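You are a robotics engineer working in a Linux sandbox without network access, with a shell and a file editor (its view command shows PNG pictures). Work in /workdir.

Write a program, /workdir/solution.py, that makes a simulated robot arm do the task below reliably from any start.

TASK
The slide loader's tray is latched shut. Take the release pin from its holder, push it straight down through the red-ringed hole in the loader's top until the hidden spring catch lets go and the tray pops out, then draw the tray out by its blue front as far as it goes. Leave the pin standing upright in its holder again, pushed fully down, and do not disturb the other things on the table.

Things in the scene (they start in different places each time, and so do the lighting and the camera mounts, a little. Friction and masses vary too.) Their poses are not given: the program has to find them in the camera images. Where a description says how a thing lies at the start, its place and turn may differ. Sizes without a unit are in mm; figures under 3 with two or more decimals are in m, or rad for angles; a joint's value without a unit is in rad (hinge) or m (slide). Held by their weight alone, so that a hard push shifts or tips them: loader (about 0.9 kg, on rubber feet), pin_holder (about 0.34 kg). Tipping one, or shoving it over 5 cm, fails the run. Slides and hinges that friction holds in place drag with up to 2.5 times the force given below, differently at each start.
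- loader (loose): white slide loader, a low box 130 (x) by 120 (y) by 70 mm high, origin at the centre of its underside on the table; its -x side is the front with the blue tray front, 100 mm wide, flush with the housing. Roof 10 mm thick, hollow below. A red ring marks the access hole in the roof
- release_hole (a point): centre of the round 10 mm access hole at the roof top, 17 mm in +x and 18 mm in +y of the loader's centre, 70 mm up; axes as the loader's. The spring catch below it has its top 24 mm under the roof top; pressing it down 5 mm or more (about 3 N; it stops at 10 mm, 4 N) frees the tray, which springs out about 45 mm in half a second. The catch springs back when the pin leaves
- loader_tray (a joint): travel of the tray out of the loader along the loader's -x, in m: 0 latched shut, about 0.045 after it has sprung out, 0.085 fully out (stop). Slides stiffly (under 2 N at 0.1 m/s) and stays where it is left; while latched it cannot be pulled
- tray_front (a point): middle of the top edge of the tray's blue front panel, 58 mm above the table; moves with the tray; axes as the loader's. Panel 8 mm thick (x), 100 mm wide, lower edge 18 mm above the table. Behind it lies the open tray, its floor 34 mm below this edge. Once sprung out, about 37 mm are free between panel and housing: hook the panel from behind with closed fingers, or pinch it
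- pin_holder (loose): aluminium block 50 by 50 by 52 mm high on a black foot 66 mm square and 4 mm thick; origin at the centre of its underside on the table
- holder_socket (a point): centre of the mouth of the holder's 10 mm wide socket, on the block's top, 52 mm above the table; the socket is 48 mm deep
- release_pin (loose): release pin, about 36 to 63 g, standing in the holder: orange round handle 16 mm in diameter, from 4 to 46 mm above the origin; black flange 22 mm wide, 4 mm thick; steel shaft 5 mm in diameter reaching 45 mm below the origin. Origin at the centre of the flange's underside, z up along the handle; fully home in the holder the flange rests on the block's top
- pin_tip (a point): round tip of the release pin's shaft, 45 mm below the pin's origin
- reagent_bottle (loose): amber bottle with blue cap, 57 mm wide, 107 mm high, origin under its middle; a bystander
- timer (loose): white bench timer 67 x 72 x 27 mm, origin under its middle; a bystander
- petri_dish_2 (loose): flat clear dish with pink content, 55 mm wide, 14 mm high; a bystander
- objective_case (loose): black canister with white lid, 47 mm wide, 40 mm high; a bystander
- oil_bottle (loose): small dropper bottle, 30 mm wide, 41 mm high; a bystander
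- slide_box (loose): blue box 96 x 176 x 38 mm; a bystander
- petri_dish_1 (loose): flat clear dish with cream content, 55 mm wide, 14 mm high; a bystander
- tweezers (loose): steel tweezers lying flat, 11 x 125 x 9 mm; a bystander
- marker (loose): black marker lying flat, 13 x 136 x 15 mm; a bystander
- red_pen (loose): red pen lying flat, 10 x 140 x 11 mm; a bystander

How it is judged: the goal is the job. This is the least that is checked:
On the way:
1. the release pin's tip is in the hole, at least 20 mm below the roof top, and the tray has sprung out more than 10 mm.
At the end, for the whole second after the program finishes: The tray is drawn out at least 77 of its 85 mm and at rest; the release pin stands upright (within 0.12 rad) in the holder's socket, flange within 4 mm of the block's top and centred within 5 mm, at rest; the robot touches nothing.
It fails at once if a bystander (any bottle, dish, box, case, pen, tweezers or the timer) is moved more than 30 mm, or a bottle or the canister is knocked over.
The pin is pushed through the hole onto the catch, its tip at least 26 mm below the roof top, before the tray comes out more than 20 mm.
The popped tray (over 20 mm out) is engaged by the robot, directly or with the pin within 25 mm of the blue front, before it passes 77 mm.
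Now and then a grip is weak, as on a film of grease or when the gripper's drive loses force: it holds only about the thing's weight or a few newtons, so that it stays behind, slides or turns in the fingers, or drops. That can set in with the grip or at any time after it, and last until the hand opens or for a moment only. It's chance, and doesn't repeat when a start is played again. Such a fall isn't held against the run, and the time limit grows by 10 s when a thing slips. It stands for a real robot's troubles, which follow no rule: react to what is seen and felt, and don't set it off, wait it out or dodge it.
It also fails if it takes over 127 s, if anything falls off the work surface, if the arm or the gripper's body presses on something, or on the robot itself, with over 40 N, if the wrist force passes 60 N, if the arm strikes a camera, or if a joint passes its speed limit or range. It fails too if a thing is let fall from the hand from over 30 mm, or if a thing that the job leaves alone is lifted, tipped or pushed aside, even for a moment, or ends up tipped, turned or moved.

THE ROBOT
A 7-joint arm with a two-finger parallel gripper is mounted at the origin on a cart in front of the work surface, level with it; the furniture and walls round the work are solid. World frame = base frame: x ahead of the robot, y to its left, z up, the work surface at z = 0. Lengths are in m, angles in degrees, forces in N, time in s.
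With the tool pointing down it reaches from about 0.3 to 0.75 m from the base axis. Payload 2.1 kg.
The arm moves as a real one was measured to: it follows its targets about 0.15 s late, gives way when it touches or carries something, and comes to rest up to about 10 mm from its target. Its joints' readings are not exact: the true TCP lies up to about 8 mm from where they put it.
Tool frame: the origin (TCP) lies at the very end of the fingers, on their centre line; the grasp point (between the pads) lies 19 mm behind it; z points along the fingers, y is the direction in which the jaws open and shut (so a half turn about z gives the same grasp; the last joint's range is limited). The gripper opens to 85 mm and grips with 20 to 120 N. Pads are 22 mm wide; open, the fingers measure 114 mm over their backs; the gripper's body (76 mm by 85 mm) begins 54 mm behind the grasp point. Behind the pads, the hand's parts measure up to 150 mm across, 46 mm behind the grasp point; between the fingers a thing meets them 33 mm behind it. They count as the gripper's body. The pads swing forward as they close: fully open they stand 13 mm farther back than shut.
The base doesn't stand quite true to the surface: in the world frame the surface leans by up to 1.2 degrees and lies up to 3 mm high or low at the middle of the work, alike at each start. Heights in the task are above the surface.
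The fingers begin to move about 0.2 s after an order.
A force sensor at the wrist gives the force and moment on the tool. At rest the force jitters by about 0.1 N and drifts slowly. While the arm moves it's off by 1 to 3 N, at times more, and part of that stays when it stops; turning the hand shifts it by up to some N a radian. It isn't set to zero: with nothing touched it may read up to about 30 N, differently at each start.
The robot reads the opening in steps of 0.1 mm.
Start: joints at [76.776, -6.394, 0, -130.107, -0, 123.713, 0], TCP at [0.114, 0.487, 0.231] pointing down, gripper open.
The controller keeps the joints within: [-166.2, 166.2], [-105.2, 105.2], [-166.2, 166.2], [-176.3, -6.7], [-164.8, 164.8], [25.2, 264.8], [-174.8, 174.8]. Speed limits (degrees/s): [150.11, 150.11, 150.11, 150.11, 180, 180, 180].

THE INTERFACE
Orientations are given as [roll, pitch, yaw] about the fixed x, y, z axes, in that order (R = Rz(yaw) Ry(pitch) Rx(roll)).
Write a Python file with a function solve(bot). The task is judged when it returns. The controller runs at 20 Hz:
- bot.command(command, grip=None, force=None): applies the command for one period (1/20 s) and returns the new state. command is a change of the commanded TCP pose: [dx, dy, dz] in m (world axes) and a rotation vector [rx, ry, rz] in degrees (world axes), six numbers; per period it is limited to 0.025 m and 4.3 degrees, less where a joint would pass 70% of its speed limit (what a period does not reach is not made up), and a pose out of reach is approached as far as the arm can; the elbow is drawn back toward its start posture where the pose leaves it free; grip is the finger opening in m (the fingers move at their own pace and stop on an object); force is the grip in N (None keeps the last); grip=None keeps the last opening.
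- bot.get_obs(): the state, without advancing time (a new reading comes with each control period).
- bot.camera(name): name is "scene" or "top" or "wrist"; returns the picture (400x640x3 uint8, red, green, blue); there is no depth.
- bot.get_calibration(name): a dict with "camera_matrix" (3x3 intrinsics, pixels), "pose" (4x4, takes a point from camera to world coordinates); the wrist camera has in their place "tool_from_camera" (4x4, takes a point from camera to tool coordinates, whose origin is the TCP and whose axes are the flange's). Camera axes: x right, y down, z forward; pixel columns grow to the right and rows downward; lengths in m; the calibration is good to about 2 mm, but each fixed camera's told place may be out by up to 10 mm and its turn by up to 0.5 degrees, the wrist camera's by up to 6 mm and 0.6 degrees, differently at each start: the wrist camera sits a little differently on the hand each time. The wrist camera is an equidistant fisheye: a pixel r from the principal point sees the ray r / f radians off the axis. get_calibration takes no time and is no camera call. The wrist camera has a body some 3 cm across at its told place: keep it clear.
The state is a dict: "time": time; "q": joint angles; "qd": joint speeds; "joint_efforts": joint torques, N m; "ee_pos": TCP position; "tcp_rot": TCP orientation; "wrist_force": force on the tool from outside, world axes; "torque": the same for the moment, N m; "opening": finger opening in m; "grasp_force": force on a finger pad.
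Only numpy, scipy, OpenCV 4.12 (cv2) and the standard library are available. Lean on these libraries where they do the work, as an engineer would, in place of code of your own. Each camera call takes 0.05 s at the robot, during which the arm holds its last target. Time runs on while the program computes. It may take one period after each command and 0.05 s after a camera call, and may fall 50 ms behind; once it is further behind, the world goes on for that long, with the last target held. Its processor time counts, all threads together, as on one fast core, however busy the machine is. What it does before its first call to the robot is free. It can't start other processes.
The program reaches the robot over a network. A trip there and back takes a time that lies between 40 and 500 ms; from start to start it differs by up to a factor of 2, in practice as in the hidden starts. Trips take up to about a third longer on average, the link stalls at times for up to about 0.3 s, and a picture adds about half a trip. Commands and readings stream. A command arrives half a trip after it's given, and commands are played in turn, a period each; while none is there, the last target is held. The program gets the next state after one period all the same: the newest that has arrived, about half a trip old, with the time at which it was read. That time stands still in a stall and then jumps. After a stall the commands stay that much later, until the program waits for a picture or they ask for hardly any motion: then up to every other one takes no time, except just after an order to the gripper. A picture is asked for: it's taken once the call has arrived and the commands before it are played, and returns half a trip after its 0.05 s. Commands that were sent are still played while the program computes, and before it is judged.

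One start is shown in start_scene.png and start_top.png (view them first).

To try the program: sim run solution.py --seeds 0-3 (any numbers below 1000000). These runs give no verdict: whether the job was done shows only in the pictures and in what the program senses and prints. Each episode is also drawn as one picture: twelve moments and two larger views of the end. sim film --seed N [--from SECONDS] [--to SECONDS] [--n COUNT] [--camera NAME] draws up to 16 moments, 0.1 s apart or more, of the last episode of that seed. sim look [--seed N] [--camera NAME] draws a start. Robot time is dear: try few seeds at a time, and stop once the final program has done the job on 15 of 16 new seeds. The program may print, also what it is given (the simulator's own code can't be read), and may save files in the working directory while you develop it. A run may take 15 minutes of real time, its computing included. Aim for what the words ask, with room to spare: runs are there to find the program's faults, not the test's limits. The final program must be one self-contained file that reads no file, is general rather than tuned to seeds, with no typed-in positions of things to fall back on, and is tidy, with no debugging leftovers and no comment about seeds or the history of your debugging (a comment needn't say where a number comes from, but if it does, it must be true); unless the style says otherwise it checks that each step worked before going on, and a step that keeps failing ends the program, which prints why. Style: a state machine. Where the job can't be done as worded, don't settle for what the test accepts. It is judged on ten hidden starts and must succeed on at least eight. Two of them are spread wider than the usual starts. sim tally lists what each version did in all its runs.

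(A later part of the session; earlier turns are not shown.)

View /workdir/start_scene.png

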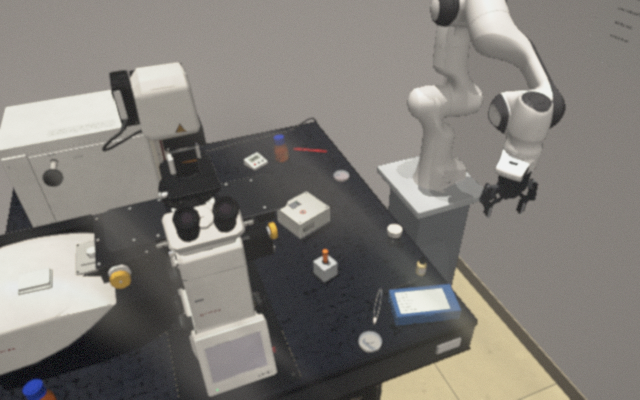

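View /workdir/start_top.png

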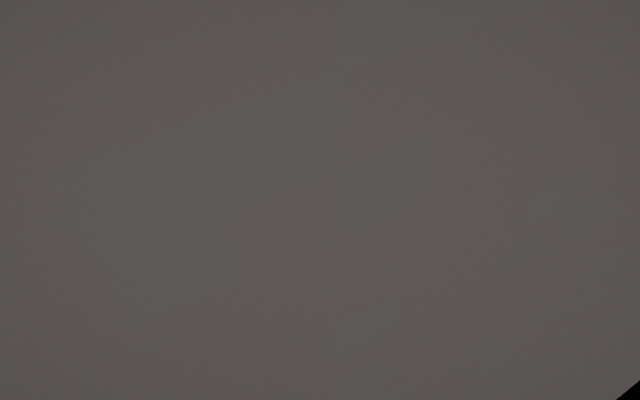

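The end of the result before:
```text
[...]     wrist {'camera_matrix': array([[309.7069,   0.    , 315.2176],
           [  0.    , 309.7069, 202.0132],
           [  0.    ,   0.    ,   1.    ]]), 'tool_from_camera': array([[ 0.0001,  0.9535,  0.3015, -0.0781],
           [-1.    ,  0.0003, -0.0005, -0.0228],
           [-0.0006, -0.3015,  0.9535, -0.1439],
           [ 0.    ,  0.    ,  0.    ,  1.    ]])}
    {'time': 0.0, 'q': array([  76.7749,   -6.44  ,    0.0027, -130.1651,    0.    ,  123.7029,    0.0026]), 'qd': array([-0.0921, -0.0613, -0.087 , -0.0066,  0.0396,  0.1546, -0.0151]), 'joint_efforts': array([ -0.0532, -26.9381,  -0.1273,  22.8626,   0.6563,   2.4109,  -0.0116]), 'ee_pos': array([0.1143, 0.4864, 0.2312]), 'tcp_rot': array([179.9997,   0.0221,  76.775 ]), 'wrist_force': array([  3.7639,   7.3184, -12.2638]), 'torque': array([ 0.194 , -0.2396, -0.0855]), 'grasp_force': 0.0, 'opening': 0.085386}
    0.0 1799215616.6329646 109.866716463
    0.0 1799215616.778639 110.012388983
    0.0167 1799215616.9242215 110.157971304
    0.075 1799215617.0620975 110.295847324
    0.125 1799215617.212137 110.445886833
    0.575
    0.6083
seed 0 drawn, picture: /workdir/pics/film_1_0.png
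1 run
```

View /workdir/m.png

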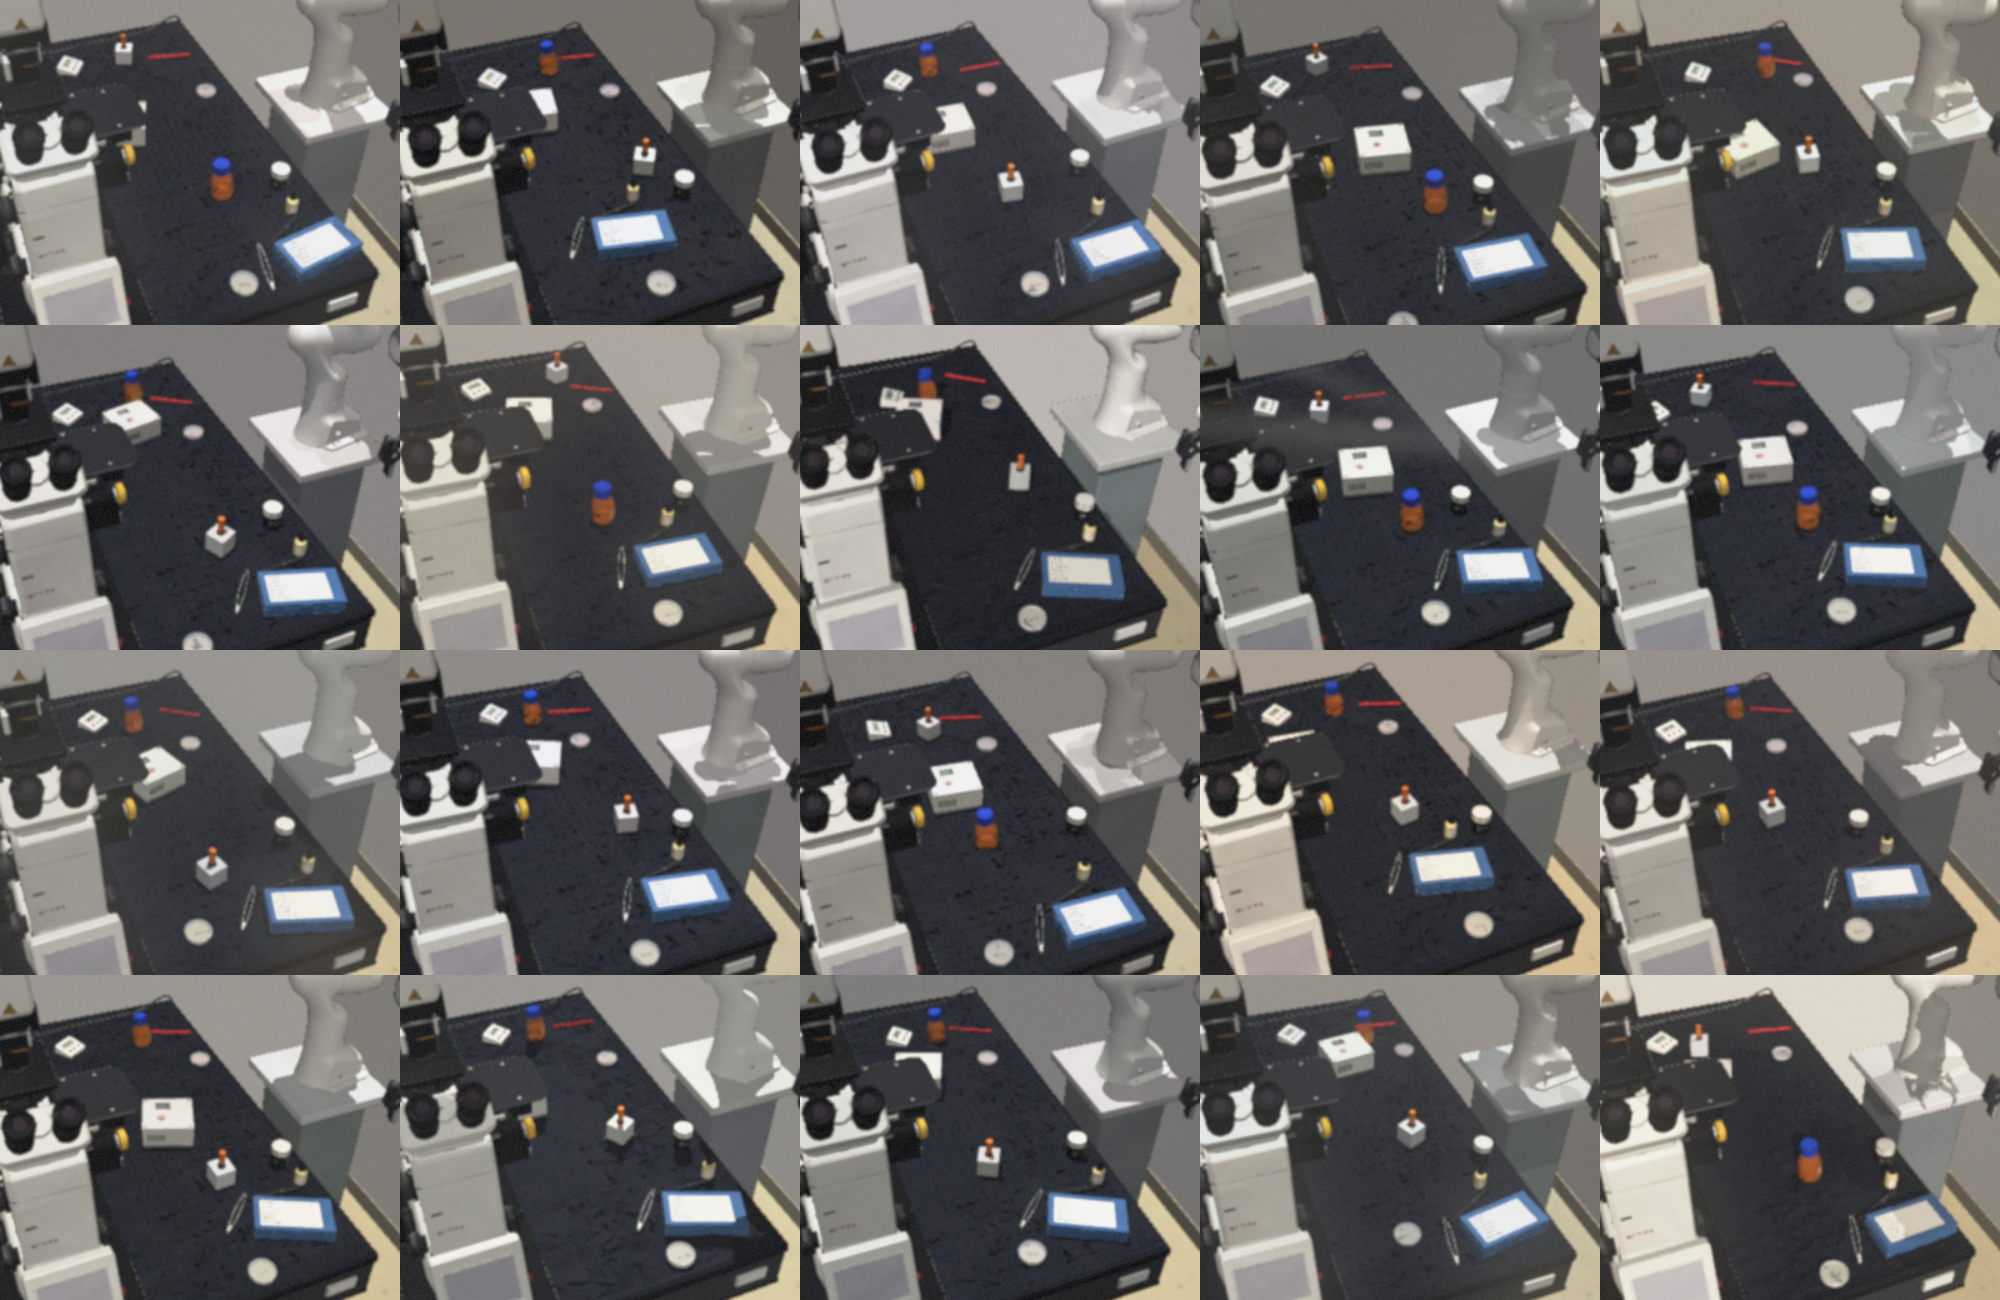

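```bash
cd /workdir; cat > dev/p1.py <<'E'
import numpy as np, pickle, os, glob
from scipy.spatial.transform import Rotation as Rot
np.set_printoptions(precision=4,suppress=True,linewidth=150)
def solve(bot):
    s=bot.get_obs(); log=[]; shots=[]
    C=dict(p=s['ee_pos'].copy(),R=Rot.from_euler('xyz',s['tcp_rot'],degrees=True))
    def step(p,R,grip=None):
        d=np.r_[p-C['p'],(R*C['R'].inv()).as_rotvec(degrees=True)]
        s=bot.command(d,grip=grip); C['p']=np.array(p);C['R']=R
        log.append((C['p'].copy(),R.as_euler('xyz',degrees=True),s)); return s
    def hold(n,grip=None):
        for _ in range(n): step(C['p'],C['R'],grip)
    def move(p,yaw,T):
        p0,R0=C['p'].copy(),C['R']; R1=Rot.from_euler('xyz',[180,0,yaw],degrees=True)
        rv=(R1*R0.inv()).as_rotvec(); n=int(T*20)
        for i in range(1,n+1):
            u=i/n;u=u*u*(3-2*u)
            step(p0+u*(np.array(p)-p0),Rot.from_rotvec(rv*u)*R0)
    def shot(tag,cam='wrist'):
        im=bot.camera(cam); s=bot.get_obs(); shots.append((tag,cam,im,s)); print(tag,s['time'],s['ee_pos']-C['p'],s['tcp_rot'],s['opening'],s['wrist_force'])
    shot('start'); shot('scene','scene')
    hold(25,0.0); shot('closed')
    hold(20,0.04); shot('40')
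    hold(1,0.085)
    move([0.40,0,0.30],0,3.0); hold(15); shot('survey')
    move([0.44,0,0.22],0,1.2); hold(15); shot('low')
    for d in ([0.002,0,0],[0.002,0,0],[0.002,0,0],[-0.002,0,0],[-0.002,0,0],[-0.002,0,0],[0,0.002,0],[0,0.002,0],[0,0.002,0],[0,-0.002,0],[0,-0.002,0],[0,-0.002,0]):
        move(C['p']+d,0,0.1); hold(12)
    move([0.48,0,0.16],0,1.2); hold(15); shot('lower')
    hold(25,0.0); shot('lower closed')
    move([0.44,0.2,0.2],0,1.5); hold(15,0.085); shot('left')
    move([0.44,-0.2,0.2],0,2.5); hold(15); shot('right')
    k=len(glob.glob('/workdir/data/s*.pkl'))
    pickle.dump(dict(log=log,shots=shots,cal={n:bot.get_calibration(n) for n in('wrist','scene')}),open(f'/workdir/data/s{os.getpid()}_{k}.pkl','wb'))
    print(bot.get_calibration('wrist'))
E
sim run dev/p1.py --seeds 1,6; ls data
```

```text
seed 1: ran (30.28 s)
  peaks (forces smoothed over 0.04 s; joint_speed as a share of its limit): {'wrist_N': 0.76, 'joint_speed': 0.21}
  printed:
    start 0.25 [0. 0. 0.] [179.9987   0.0158  76.7765] 0.085386 [ 1.1155 -6.924  -3.2725]
    scene 0.6333 [0. 0. 0.] [179.9992   0.0192  76.7783] 0.085386 [ 1.1025 -6.8686 -3.2052]
    closed 2.275 [0. 0. 0.] [-179.9998    0.0174   76.7744] 0.0 [ 1.1763 -6.9138 -3.0844]
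    40 3.675 [0. 0. 0.] [-179.9981    0.019    76.7727] 0.040033 [ 1.1258 -6.9403 -3.073 ]
    survey 7.85 [-0.0004 -0.0007 -0.0012] [179.4745  -0.7785  -0.3317] 0.08498700000000001 [-0.8292 -6.6826 -3.135 ]
    low 10.2 [-0.0048 -0.0016  0.0001] [179.1329   0.932   -0.3561] 0.08498700000000001 [-0.6802 -6.8483 -2.9061]
    lower 20.9417 [-0.0056 -0.0018  0.0004] [179.0609   0.754   -0.3406] 0.08498700000000001 [-0.7459 -6.8134 -3.1772]
    lower closed 22.575 [-0.0056 -0.0018  0.0004] [179.0603   0.7552  -0.3414] 0.0 [-0.8029 -6.7401 -3.1055]
    left 25.2 [ 0.0032 -0.0016 -0.0024] [179.8402  -1.0105   0.9963] 0.08498700000000001 [-0.5237 -6.8864 -3.1356]
    right 28.8833 [-0.001   0.0002  0.0001] [179.1653  -0.5101  -0.4079] 0.08498700000000001 [-0.6417 -6.8354 -3.1078]
    {'camera_matrix': array([[309.7069,   0.    , 315.2176],
           [  0.    , 309.7069, 202.0132],
           [  0.    ,   0.    ,   1.    ]]), 'tool_from_camera': array([[ 0.0001,  0.9535,  0.3015, -0.0781],
           [-1.    ,  0.0003, -0.0005, -0.0228],
           [-0.0006, -0.3015,  0.9535, -0.1439],
           [ 0.    ,  0.    ,  0.    ,  1.    ]])}
seed 6: ran (31.98 s)
  peaks (forces smoothed over 0.04 s; joint_speed as a share of its limit): {'wrist_N': 0.7, 'joint_speed': 0.21}
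  printed:
    start 0.3667 [-0.  0. -0.] [179.9979   0.0195  76.7804] 0.085386 [-3.8547  9.7351  1.1348]
    scene 0.8917 [-0. -0. -0.] [-179.9998    0.0202   76.776 ] 0.085386 [-3.7849  9.7177  1.1518]
    closed 2.7 [-0.  0.  0.] [-179.9982    0.0158   76.7774] 0.0 [-3.8621  9.7551  1.1   ]
    40 4.2667 [-0. -0.  0.] [179.999    0.0175  76.7785] 0.040033 [-3.8487  9.6776  1.115 ]
    survey 8.625 [-0.0004 -0.0008 -0.0012] [179.4598  -0.7682  -0.3383] 0.08498700000000001 [-3.1521  8.3323  1.2575]
    low 11.1583 [-0.0049 -0.0016  0.    ] [179.1368   0.9207  -0.3604] 0.08498700000000001 [-3.2967  8.2764  1.2729]
    lower 22.0583 [-0.0056 -0.0018  0.0003] [179.0662   0.762   -0.3444] 0.08498700000000001 [-3.2102  8.3394  1.2132]
    lower closed 23.8667 [-0.0056 -0.0018  0.0003] [179.0626   0.7647  -0.3456] 0.0 [-3.2229  8.3995  1.2217]
    left 26.725 [ 0.0031 -0.0016 -0.0024] [179.8522  -0.9991   0.9848] 0.08498700000000001 [-3.0221  8.2615  1.1439]
    right 30.525 [-0.001   0.0002  0.0001] [179.1585  -0.507   -0.3977] 0.08498700000000001 [-3.2499  8.2954  1.3061]
    {'camera_matrix': array([[309.7069,   0.    , 315.2176],
           [  0.    , 309.7069, 202.0132],
           [  0.    ,   0.    ,   1.    ]]), 'tool_from_camera': array([[ 0.0001,  0.9535,  0.3015, -0.0781],
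           [-1.    ,  0.0003, -0.0005, -0.0228],
           [-0.0006, -0.3015,  0.9535, -0.1439],
           [ 0.    ,  0.    ,  0.    ,  1.    ]])}
seed 1 drawn, picture: /workdir/pics/film_3_1.png
seed 6 drawn, picture: /workdir/pics/film_3_6.png
2 run
s1252_1.pkl
s1253_0.pkl
```

```bash
cd /workdir; cat > dev/v.py <<'E'
import pickle,cv2,numpy as np,sys
np.set_printoptions(precision=2,suppress=True,linewidth=150)
for k,f in enumerate(['data/s1252_1.pkl','data/s1253_0.pkl']):
    D=pickle.load(open(f,'rb'))
    im=[s[2][:,:,::-1] for s in D['shots'] if s[1]=='wrist']
    cv2.imwrite(f'm{k}.png',np.vstack([np.hstack(im[3*i:3*i+3]) for i in range(3)]))
L=D['log']
for i in range(150,335,3): print(i,round(L[i][2]['time'],2),L[i][0]*1e3,L[i][2]['ee_pos']*1e3,L[i][2]['tcp_rot'],L[i][2]['wrist_force'])
E
python3 dev/v.py
```

View /workdir/m0.png

View /workdir/m1.png

```text
150 9.36 [440.   0. 220.] [433.95  -1.56 221.42] [179.12   1.04  -0.35] [-0.65 -7.08 -3.36]
153 9.52 [440.   0. 220.] [435.    -1.55 219.37] [179.12   1.03  -0.35] [-0.87 -6.83 -2.89]
156 9.67 [440.   0. 220.] [435.21  -1.56 219.64] [179.13   0.97  -0.36] [-0.66 -6.8  -2.99]
159 9.82 [440.   0. 220.] [435.23  -1.56 219.81] [179.13   0.96  -0.36] [-0.69 -6.79 -2.95]
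162 10.35 [442.   0. 220.] [435.26  -1.63 220.2 ] [179.13   0.93  -0.36] [-0.78 -6.9  -2.99]
165 10.5 [442.   0. 220.] [435.27  -1.67 220.2 ] [179.12   0.92  -0.36] [-0.75 -6.85 -2.96]
168 10.65 [442.   0. 220.] [435.68  -1.54 220.38] [179.15   0.83  -0.36] [-0.66 -6.86 -3.11]
171 10.79 [442.   0. 220.] [435.88  -1.48 220.51] [179.17   0.79  -0.36] [-0.69 -6.85 -3.04]
174 10.96 [443.   0. 220.] [435.9   -1.47 220.63] [179.17   0.78  -0.35] [-0.61 -6.75 -3.02]
177 11.11 [444.   0. 220.] [435.89  -1.48 220.7 ] [179.17   0.78  -0.36] [-0.63 -6.79 -3.04]
180 11.24 [444.   0. 220.] [435.89  -1.47 220.75] [179.18   0.77  -0.36] [-0.75 -6.72 -3.14]
183 11.4 [444.   0. 220.] [436.79  -1.44 220.85] [179.19   0.66  -0.35] [-0.55 -6.86 -3.19]
186 11.55 [444.   0. 220.] [437.2   -1.49 220.62] [179.18   0.68  -0.36] [-0.64 -6.88 -3.  ]
189 11.7 [446.   0. 220.] [437.27  -1.49 220.51] [179.18   0.7   -0.36] [-0.7  -6.92 -3.11]
192 11.85 [446.   0. 220.] [437.28  -1.49 220.58] [179.18   0.69  -0.36] [-0.69 -6.9  -3.11]
195 12.0 [446.   0. 220.] [437.55  -1.48 220.71] [179.18   0.66  -0.36] [-0.6  -7.12 -3.28]
198 12.15 [446.   0. 220.] [438.89  -1.51 220.9 ] [179.17   0.63  -0.36] [-0.68 -6.82 -3.17]
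201 12.3 [446.   0. 220.] [439.32  -1.55 220.53] [179.17   0.68  -0.36] [-0.66 -6.75 -3.01]
204 12.45 [444.   0. 220.] [439.37  -1.52 220.44] [179.17   0.69  -0.36] [-0.76 -6.88 -2.93]
207 12.6 [444.   0. 220.] [439.38  -1.53 220.48] [179.16   0.69  -0.36] [-0.79 -6.85 -2.98]
210 12.74 [444.   0. 220.] [439.39  -1.56 220.52] [179.16   0.68  -0.36] [-0.84 -6.9  -2.91]
213 12.91 [444.   0. 220.] [439.38  -1.56 220.53] [179.15   0.68  -0.36] [-0.79 -6.81 -3.07]
216 13.05 [443.   0. 220.] [439.39  -1.58 220.58] [179.15   0.68  -0.36] [-0.85 -6.84 -2.96]
219 13.21 [442.   0. 220.] [439.38  -1.58 220.59] [179.15   0.68  -0.36] [-0.82 -6.83 -2.89]
222 13.36 [442.   0. 220.] [439.39  -1.56 220.63] [179.14   0.68  -0.36] [-0.77 -6.85 -2.98]
225 13.51 [442.   0. 220.] [439.39  -1.59 220.64] [179.14   0.67  -0.36] [-0.84 -6.79 -2.9 ]
228 13.65 [442.   0. 220.] [439.36  -1.57 220.63] [179.14   0.68  -0.36] [-0.72 -6.79 -2.98]
231 13.8 [440.   0. 220.] [439.39  -1.59 220.67] [179.14   0.67  -0.37] [-0.78 -6.79 -2.97]
234 13.96 [440.   0. 220.] [439.38  -1.59 220.67] [179.14   0.67  -0.36] [-0.84 -6.8  -3.05]
237 14.11 [440.   0. 220.] [439.33  -1.57 220.63] [179.14   0.68  -0.36] [-0.67 -6.89 -2.86]
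240 14.25 [440.   0. 220.] [438.77  -1.61 220.08] [179.13   0.75  -0.36] [-0.71 -6.84 -2.86]
243 14.41 [440.   0. 220.] [438.68  -1.61 220.01] [179.13   0.76  -0.36] [-0.78 -6.74 -3.12]
246 14.55 [440.   2. 220.] [438.67  -1.61 220.  ] [179.13   0.76  -0.36] [-0.75 -6.78 -3.09]
249 14.7 [440.   2. 220.] [438.69  -1.6  220.02] [179.13   0.76  -0.36] [-0.63 -6.75 -3.09]
252 14.86 [440.   2. 220.] [438.67  -0.5  220.04] [179.16   0.76  -0.3 ] [-0.63 -6.82 -2.77]
255 15.01 [440.   2. 220.] [438.66   0.75 220.03] [179.16   0.76  -0.17] [-0.72 -6.88 -3.05]
258 15.15 [440.   3. 220.] [438.67   0.47 220.05] [179.15   0.76  -0.21] [-0.76 -7.08 -3.12]
261 15.3 [440.   4. 220.] [438.67   0.3  220.04] [179.15   0.76  -0.25] [-0.81 -6.89 -3.18]
264 15.44 [440.   4. 220.] [438.67   0.4  220.05] [179.16   0.76  -0.25] [-0.65 -7.08 -2.96]
267 15.53 [440.   4. 220.] [438.66   1.16 220.04] [179.18   0.76  -0.21] [-0.8  -6.86 -3.13]
270 15.76 [440.   4. 220.] [438.66   2.68 220.08] [179.18   0.76  -0.06] [-0.75 -6.79 -3.24]
273 15.91 [440.   6. 220.] [438.65   2.31 220.05] [179.18   0.76  -0.1 ] [-0.78 -6.85 -3.21]
276 16.05 [440.   6. 220.] [438.67   2.29 220.07] [179.18   0.76  -0.12] [-0.82 -6.91 -3.2 ]
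279 16.2 [440.   6. 220.] [438.66   2.83 220.08] [179.19   0.76  -0.09] [-1.03 -7.   -3.14]
282 16.36 [440.   6. 220.] [438.63   4.38 220.09] [179.2    0.76   0.06] [-0.77 -6.76 -3.18]
285 16.51 [440.   6. 220.] [438.62   4.51 220.09] [179.2    0.76   0.06] [-0.81 -7.05 -3.2 ]
288 16.65 [440.   4. 220.] [438.66   4.34 220.1 ] [179.2    0.75   0.04] [-0.7  -6.94 -3.08]
291 16.79 [440.   4. 220.] [438.64   4.29 220.1 ] [179.21   0.75   0.04] [-0.79 -6.89 -3.06]
294 16.96 [440.   4. 220.] [438.62   3.45 220.07] [179.21   0.76  -0.08] [-0.62 -6.94 -2.79]
297 17.1 [440.   4. 220.] [438.66   2.43 220.09] [179.21   0.75  -0.21] [-0.72 -6.86 -3.08]
300 17.26 [440.   3. 220.] [438.65   2.36 220.08] [179.2    0.76  -0.22] [-0.77 -6.85 -3.11]
303 17.41 [440.   2. 220.] [438.66   2.38 220.07] [179.21   0.76  -0.22] [-0.78 -6.78 -3.2 ]
306 17.56 [440.   2. 220.] [438.65   2.36 220.08] [179.2    0.76  -0.22] [-0.72 -6.63 -3.16]
309 17.71 [440.   2. 220.] [438.64   1.17 220.06] [179.2    0.76  -0.34] [-0.55 -6.57 -3.29]
312 17.86 [440.   2. 220.] [438.66   0.54 220.09] [179.21   0.76  -0.39] [-0.62 -6.6  -3.09]
315 18.01 [440.   0. 220.] [438.68   0.54 220.11] [179.21   0.75  -0.39] [-0.68 -6.58 -3.1 ]
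318 18.15 [440.   0. 220.] [438.68   0.57 220.11] [179.21   0.75  -0.38] [-0.68 -6.61 -3.14]
321 18.3 [440.   0. 220.] [438.67   0.31 220.09] [179.21   0.76  -0.39] [-0.62 -6.31 -3.08]
324 18.45 [440.   0. 220.] [438.65  -1.13 220.07] [179.21   0.76  -0.41] [-0.9  -6.68 -3.02]
327 18.6 [440.   0. 220.] [438.65  -1.42 220.07] [179.21   0.76  -0.4 ] [-0.82 -6.66 -3.16]
330 18.76 [441.72   0.   217.42] [438.67  -1.42 220.11] [179.21   0.76  -0.4 ] [-0.73 -6.81 -3.1 ]
333 18.91 [446.25   0.   210.62] [438.65  -1.43 220.08] [179.21   0.76  -0.4 ] [-0.71 -6.75 -3.17]
```

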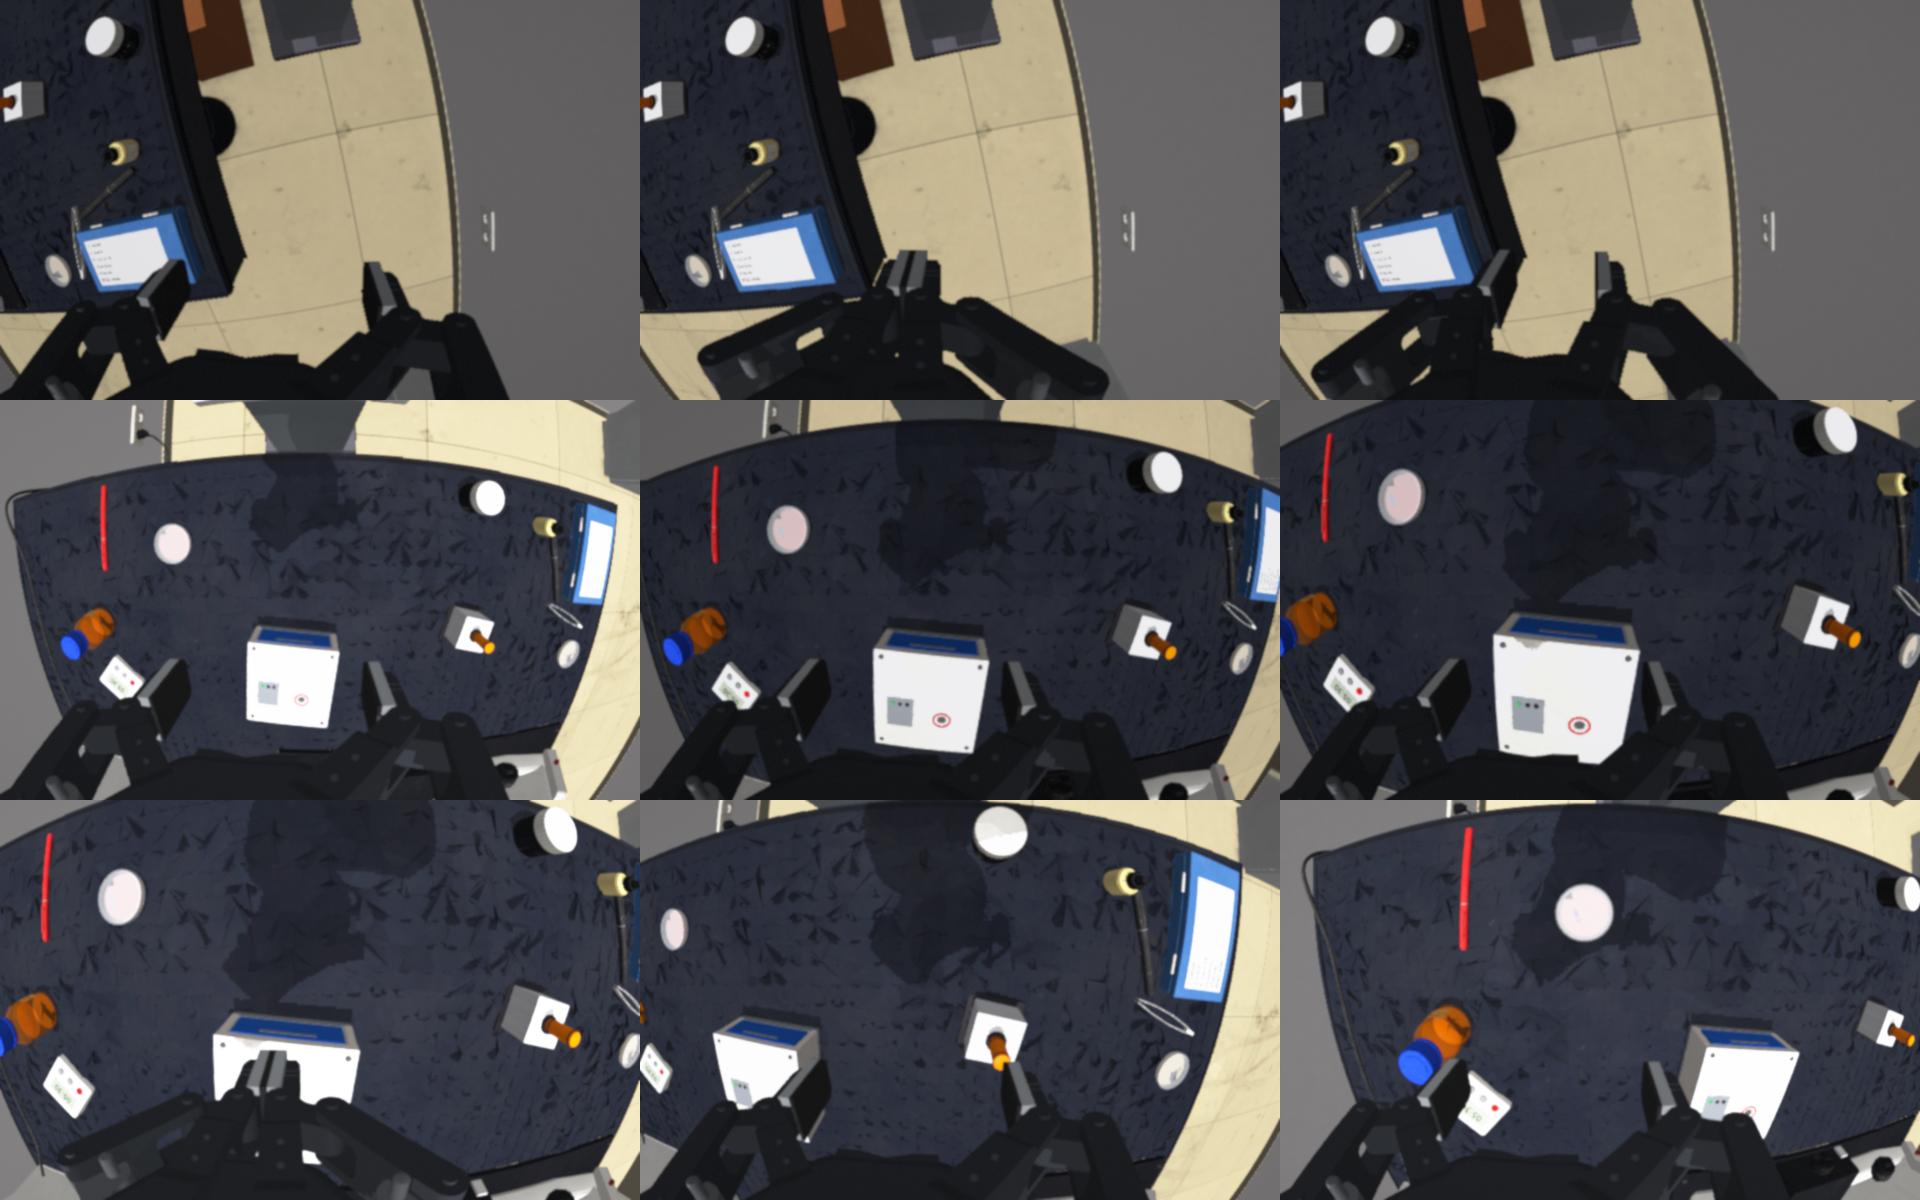

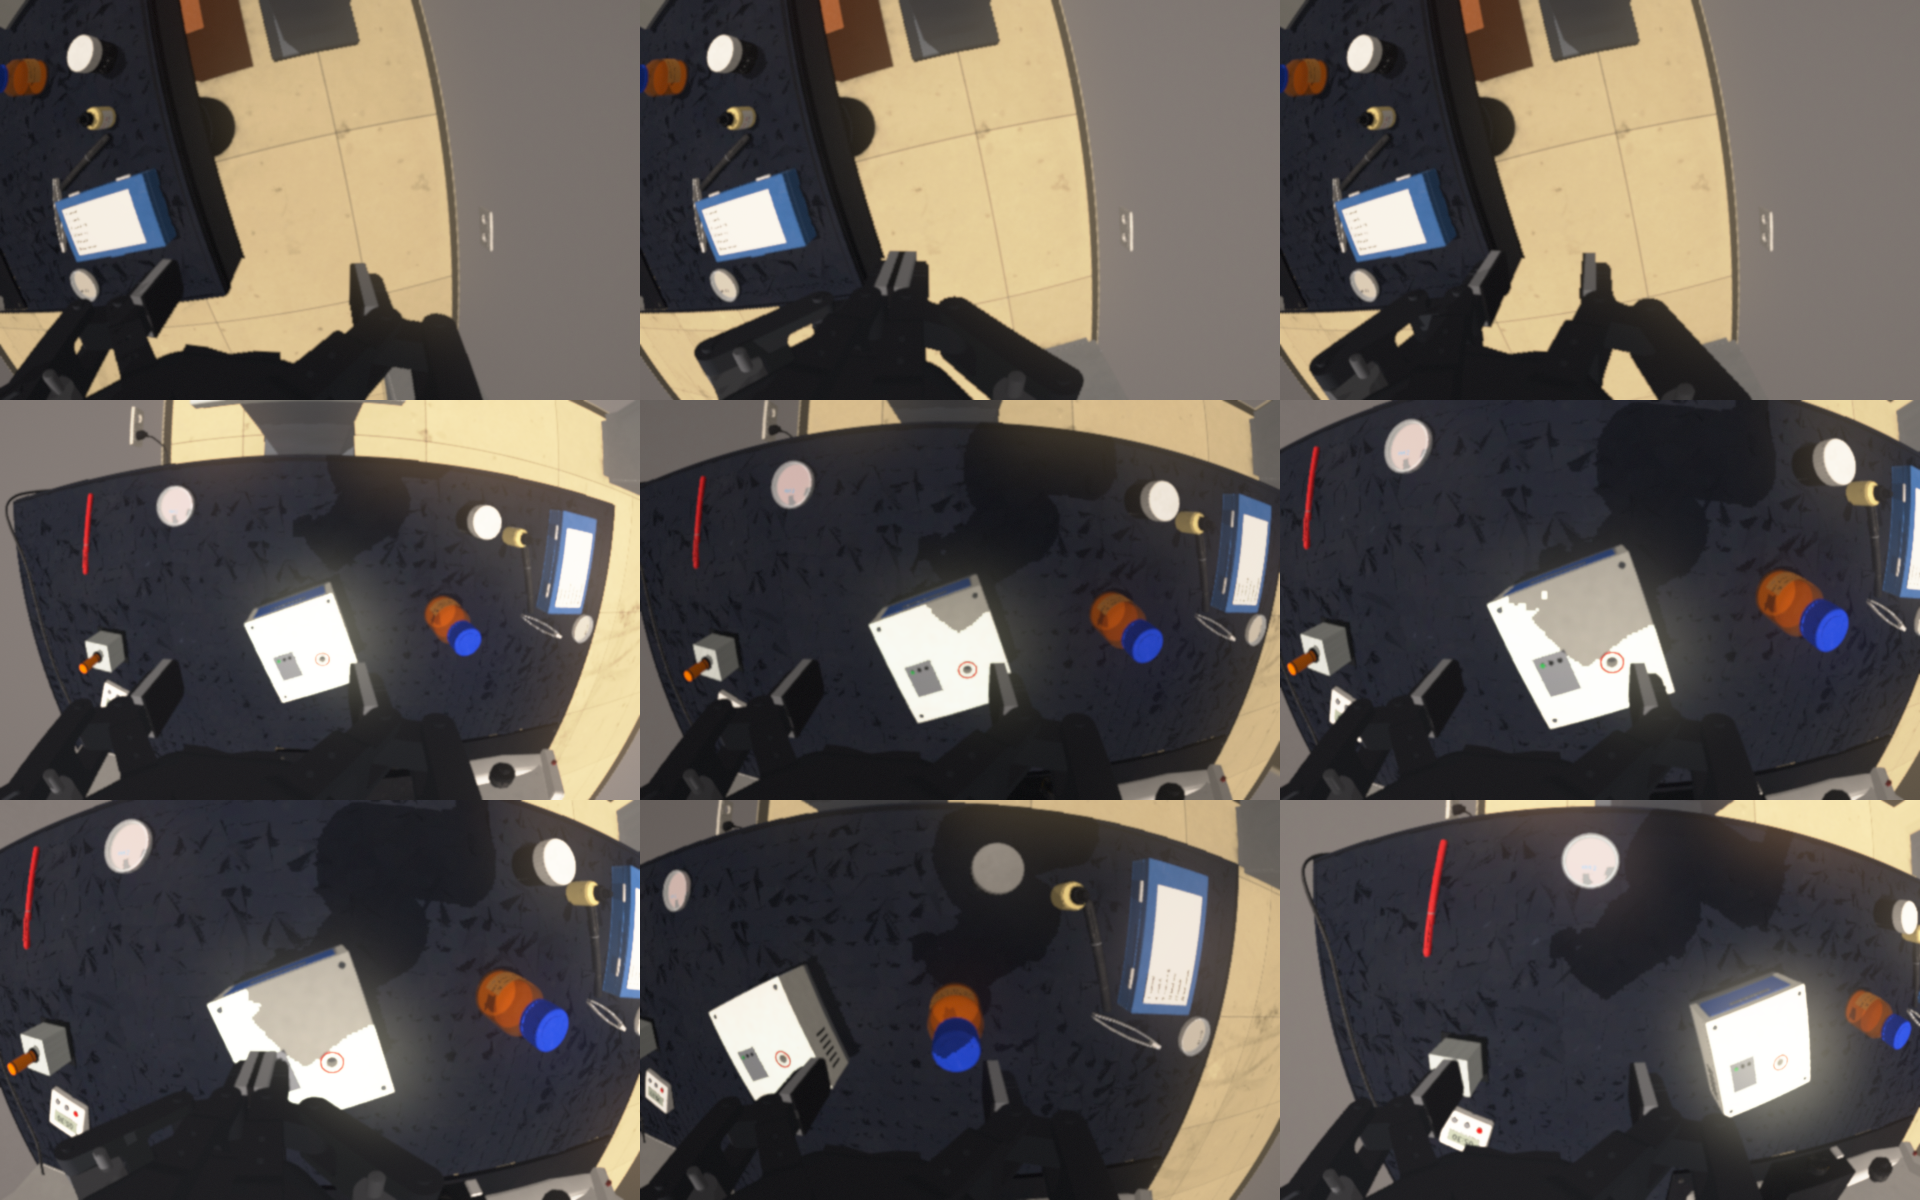

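```bash
cd /workdir; python3 -c "
import cv2,numpy as np
a=cv2.imread('m0.png');b=cv2.imread('m1.png')
def c(im,x,y,w=120,s=4): return cv2.resize(im[y-w//2:y+w//2,x-w//2:x+w//2],None,fx=s,fy=s,interpolation=cv2.INTER_CUBIC)
g=lambda i:(255*(i/255.)**.6).astype('u1')
r=[np.hstack([g(c(a,910,290)),g(c(b,900,290)),g(c(a,272,1085)),g(c(b,262,1085))]),
np.hstack([c(a,995,1040),c(a,1570,700),c(b,1600,660),c(b,1760,1050)]),
np.hstack([c(a,470,630),c(b,100,655),c(a,292,680),c(b,305,645)])]
cv2.imwrite('m.png',np.vstack(r))"
```

View /workdir/m.png

View /workdir/pics/film_3_1.png

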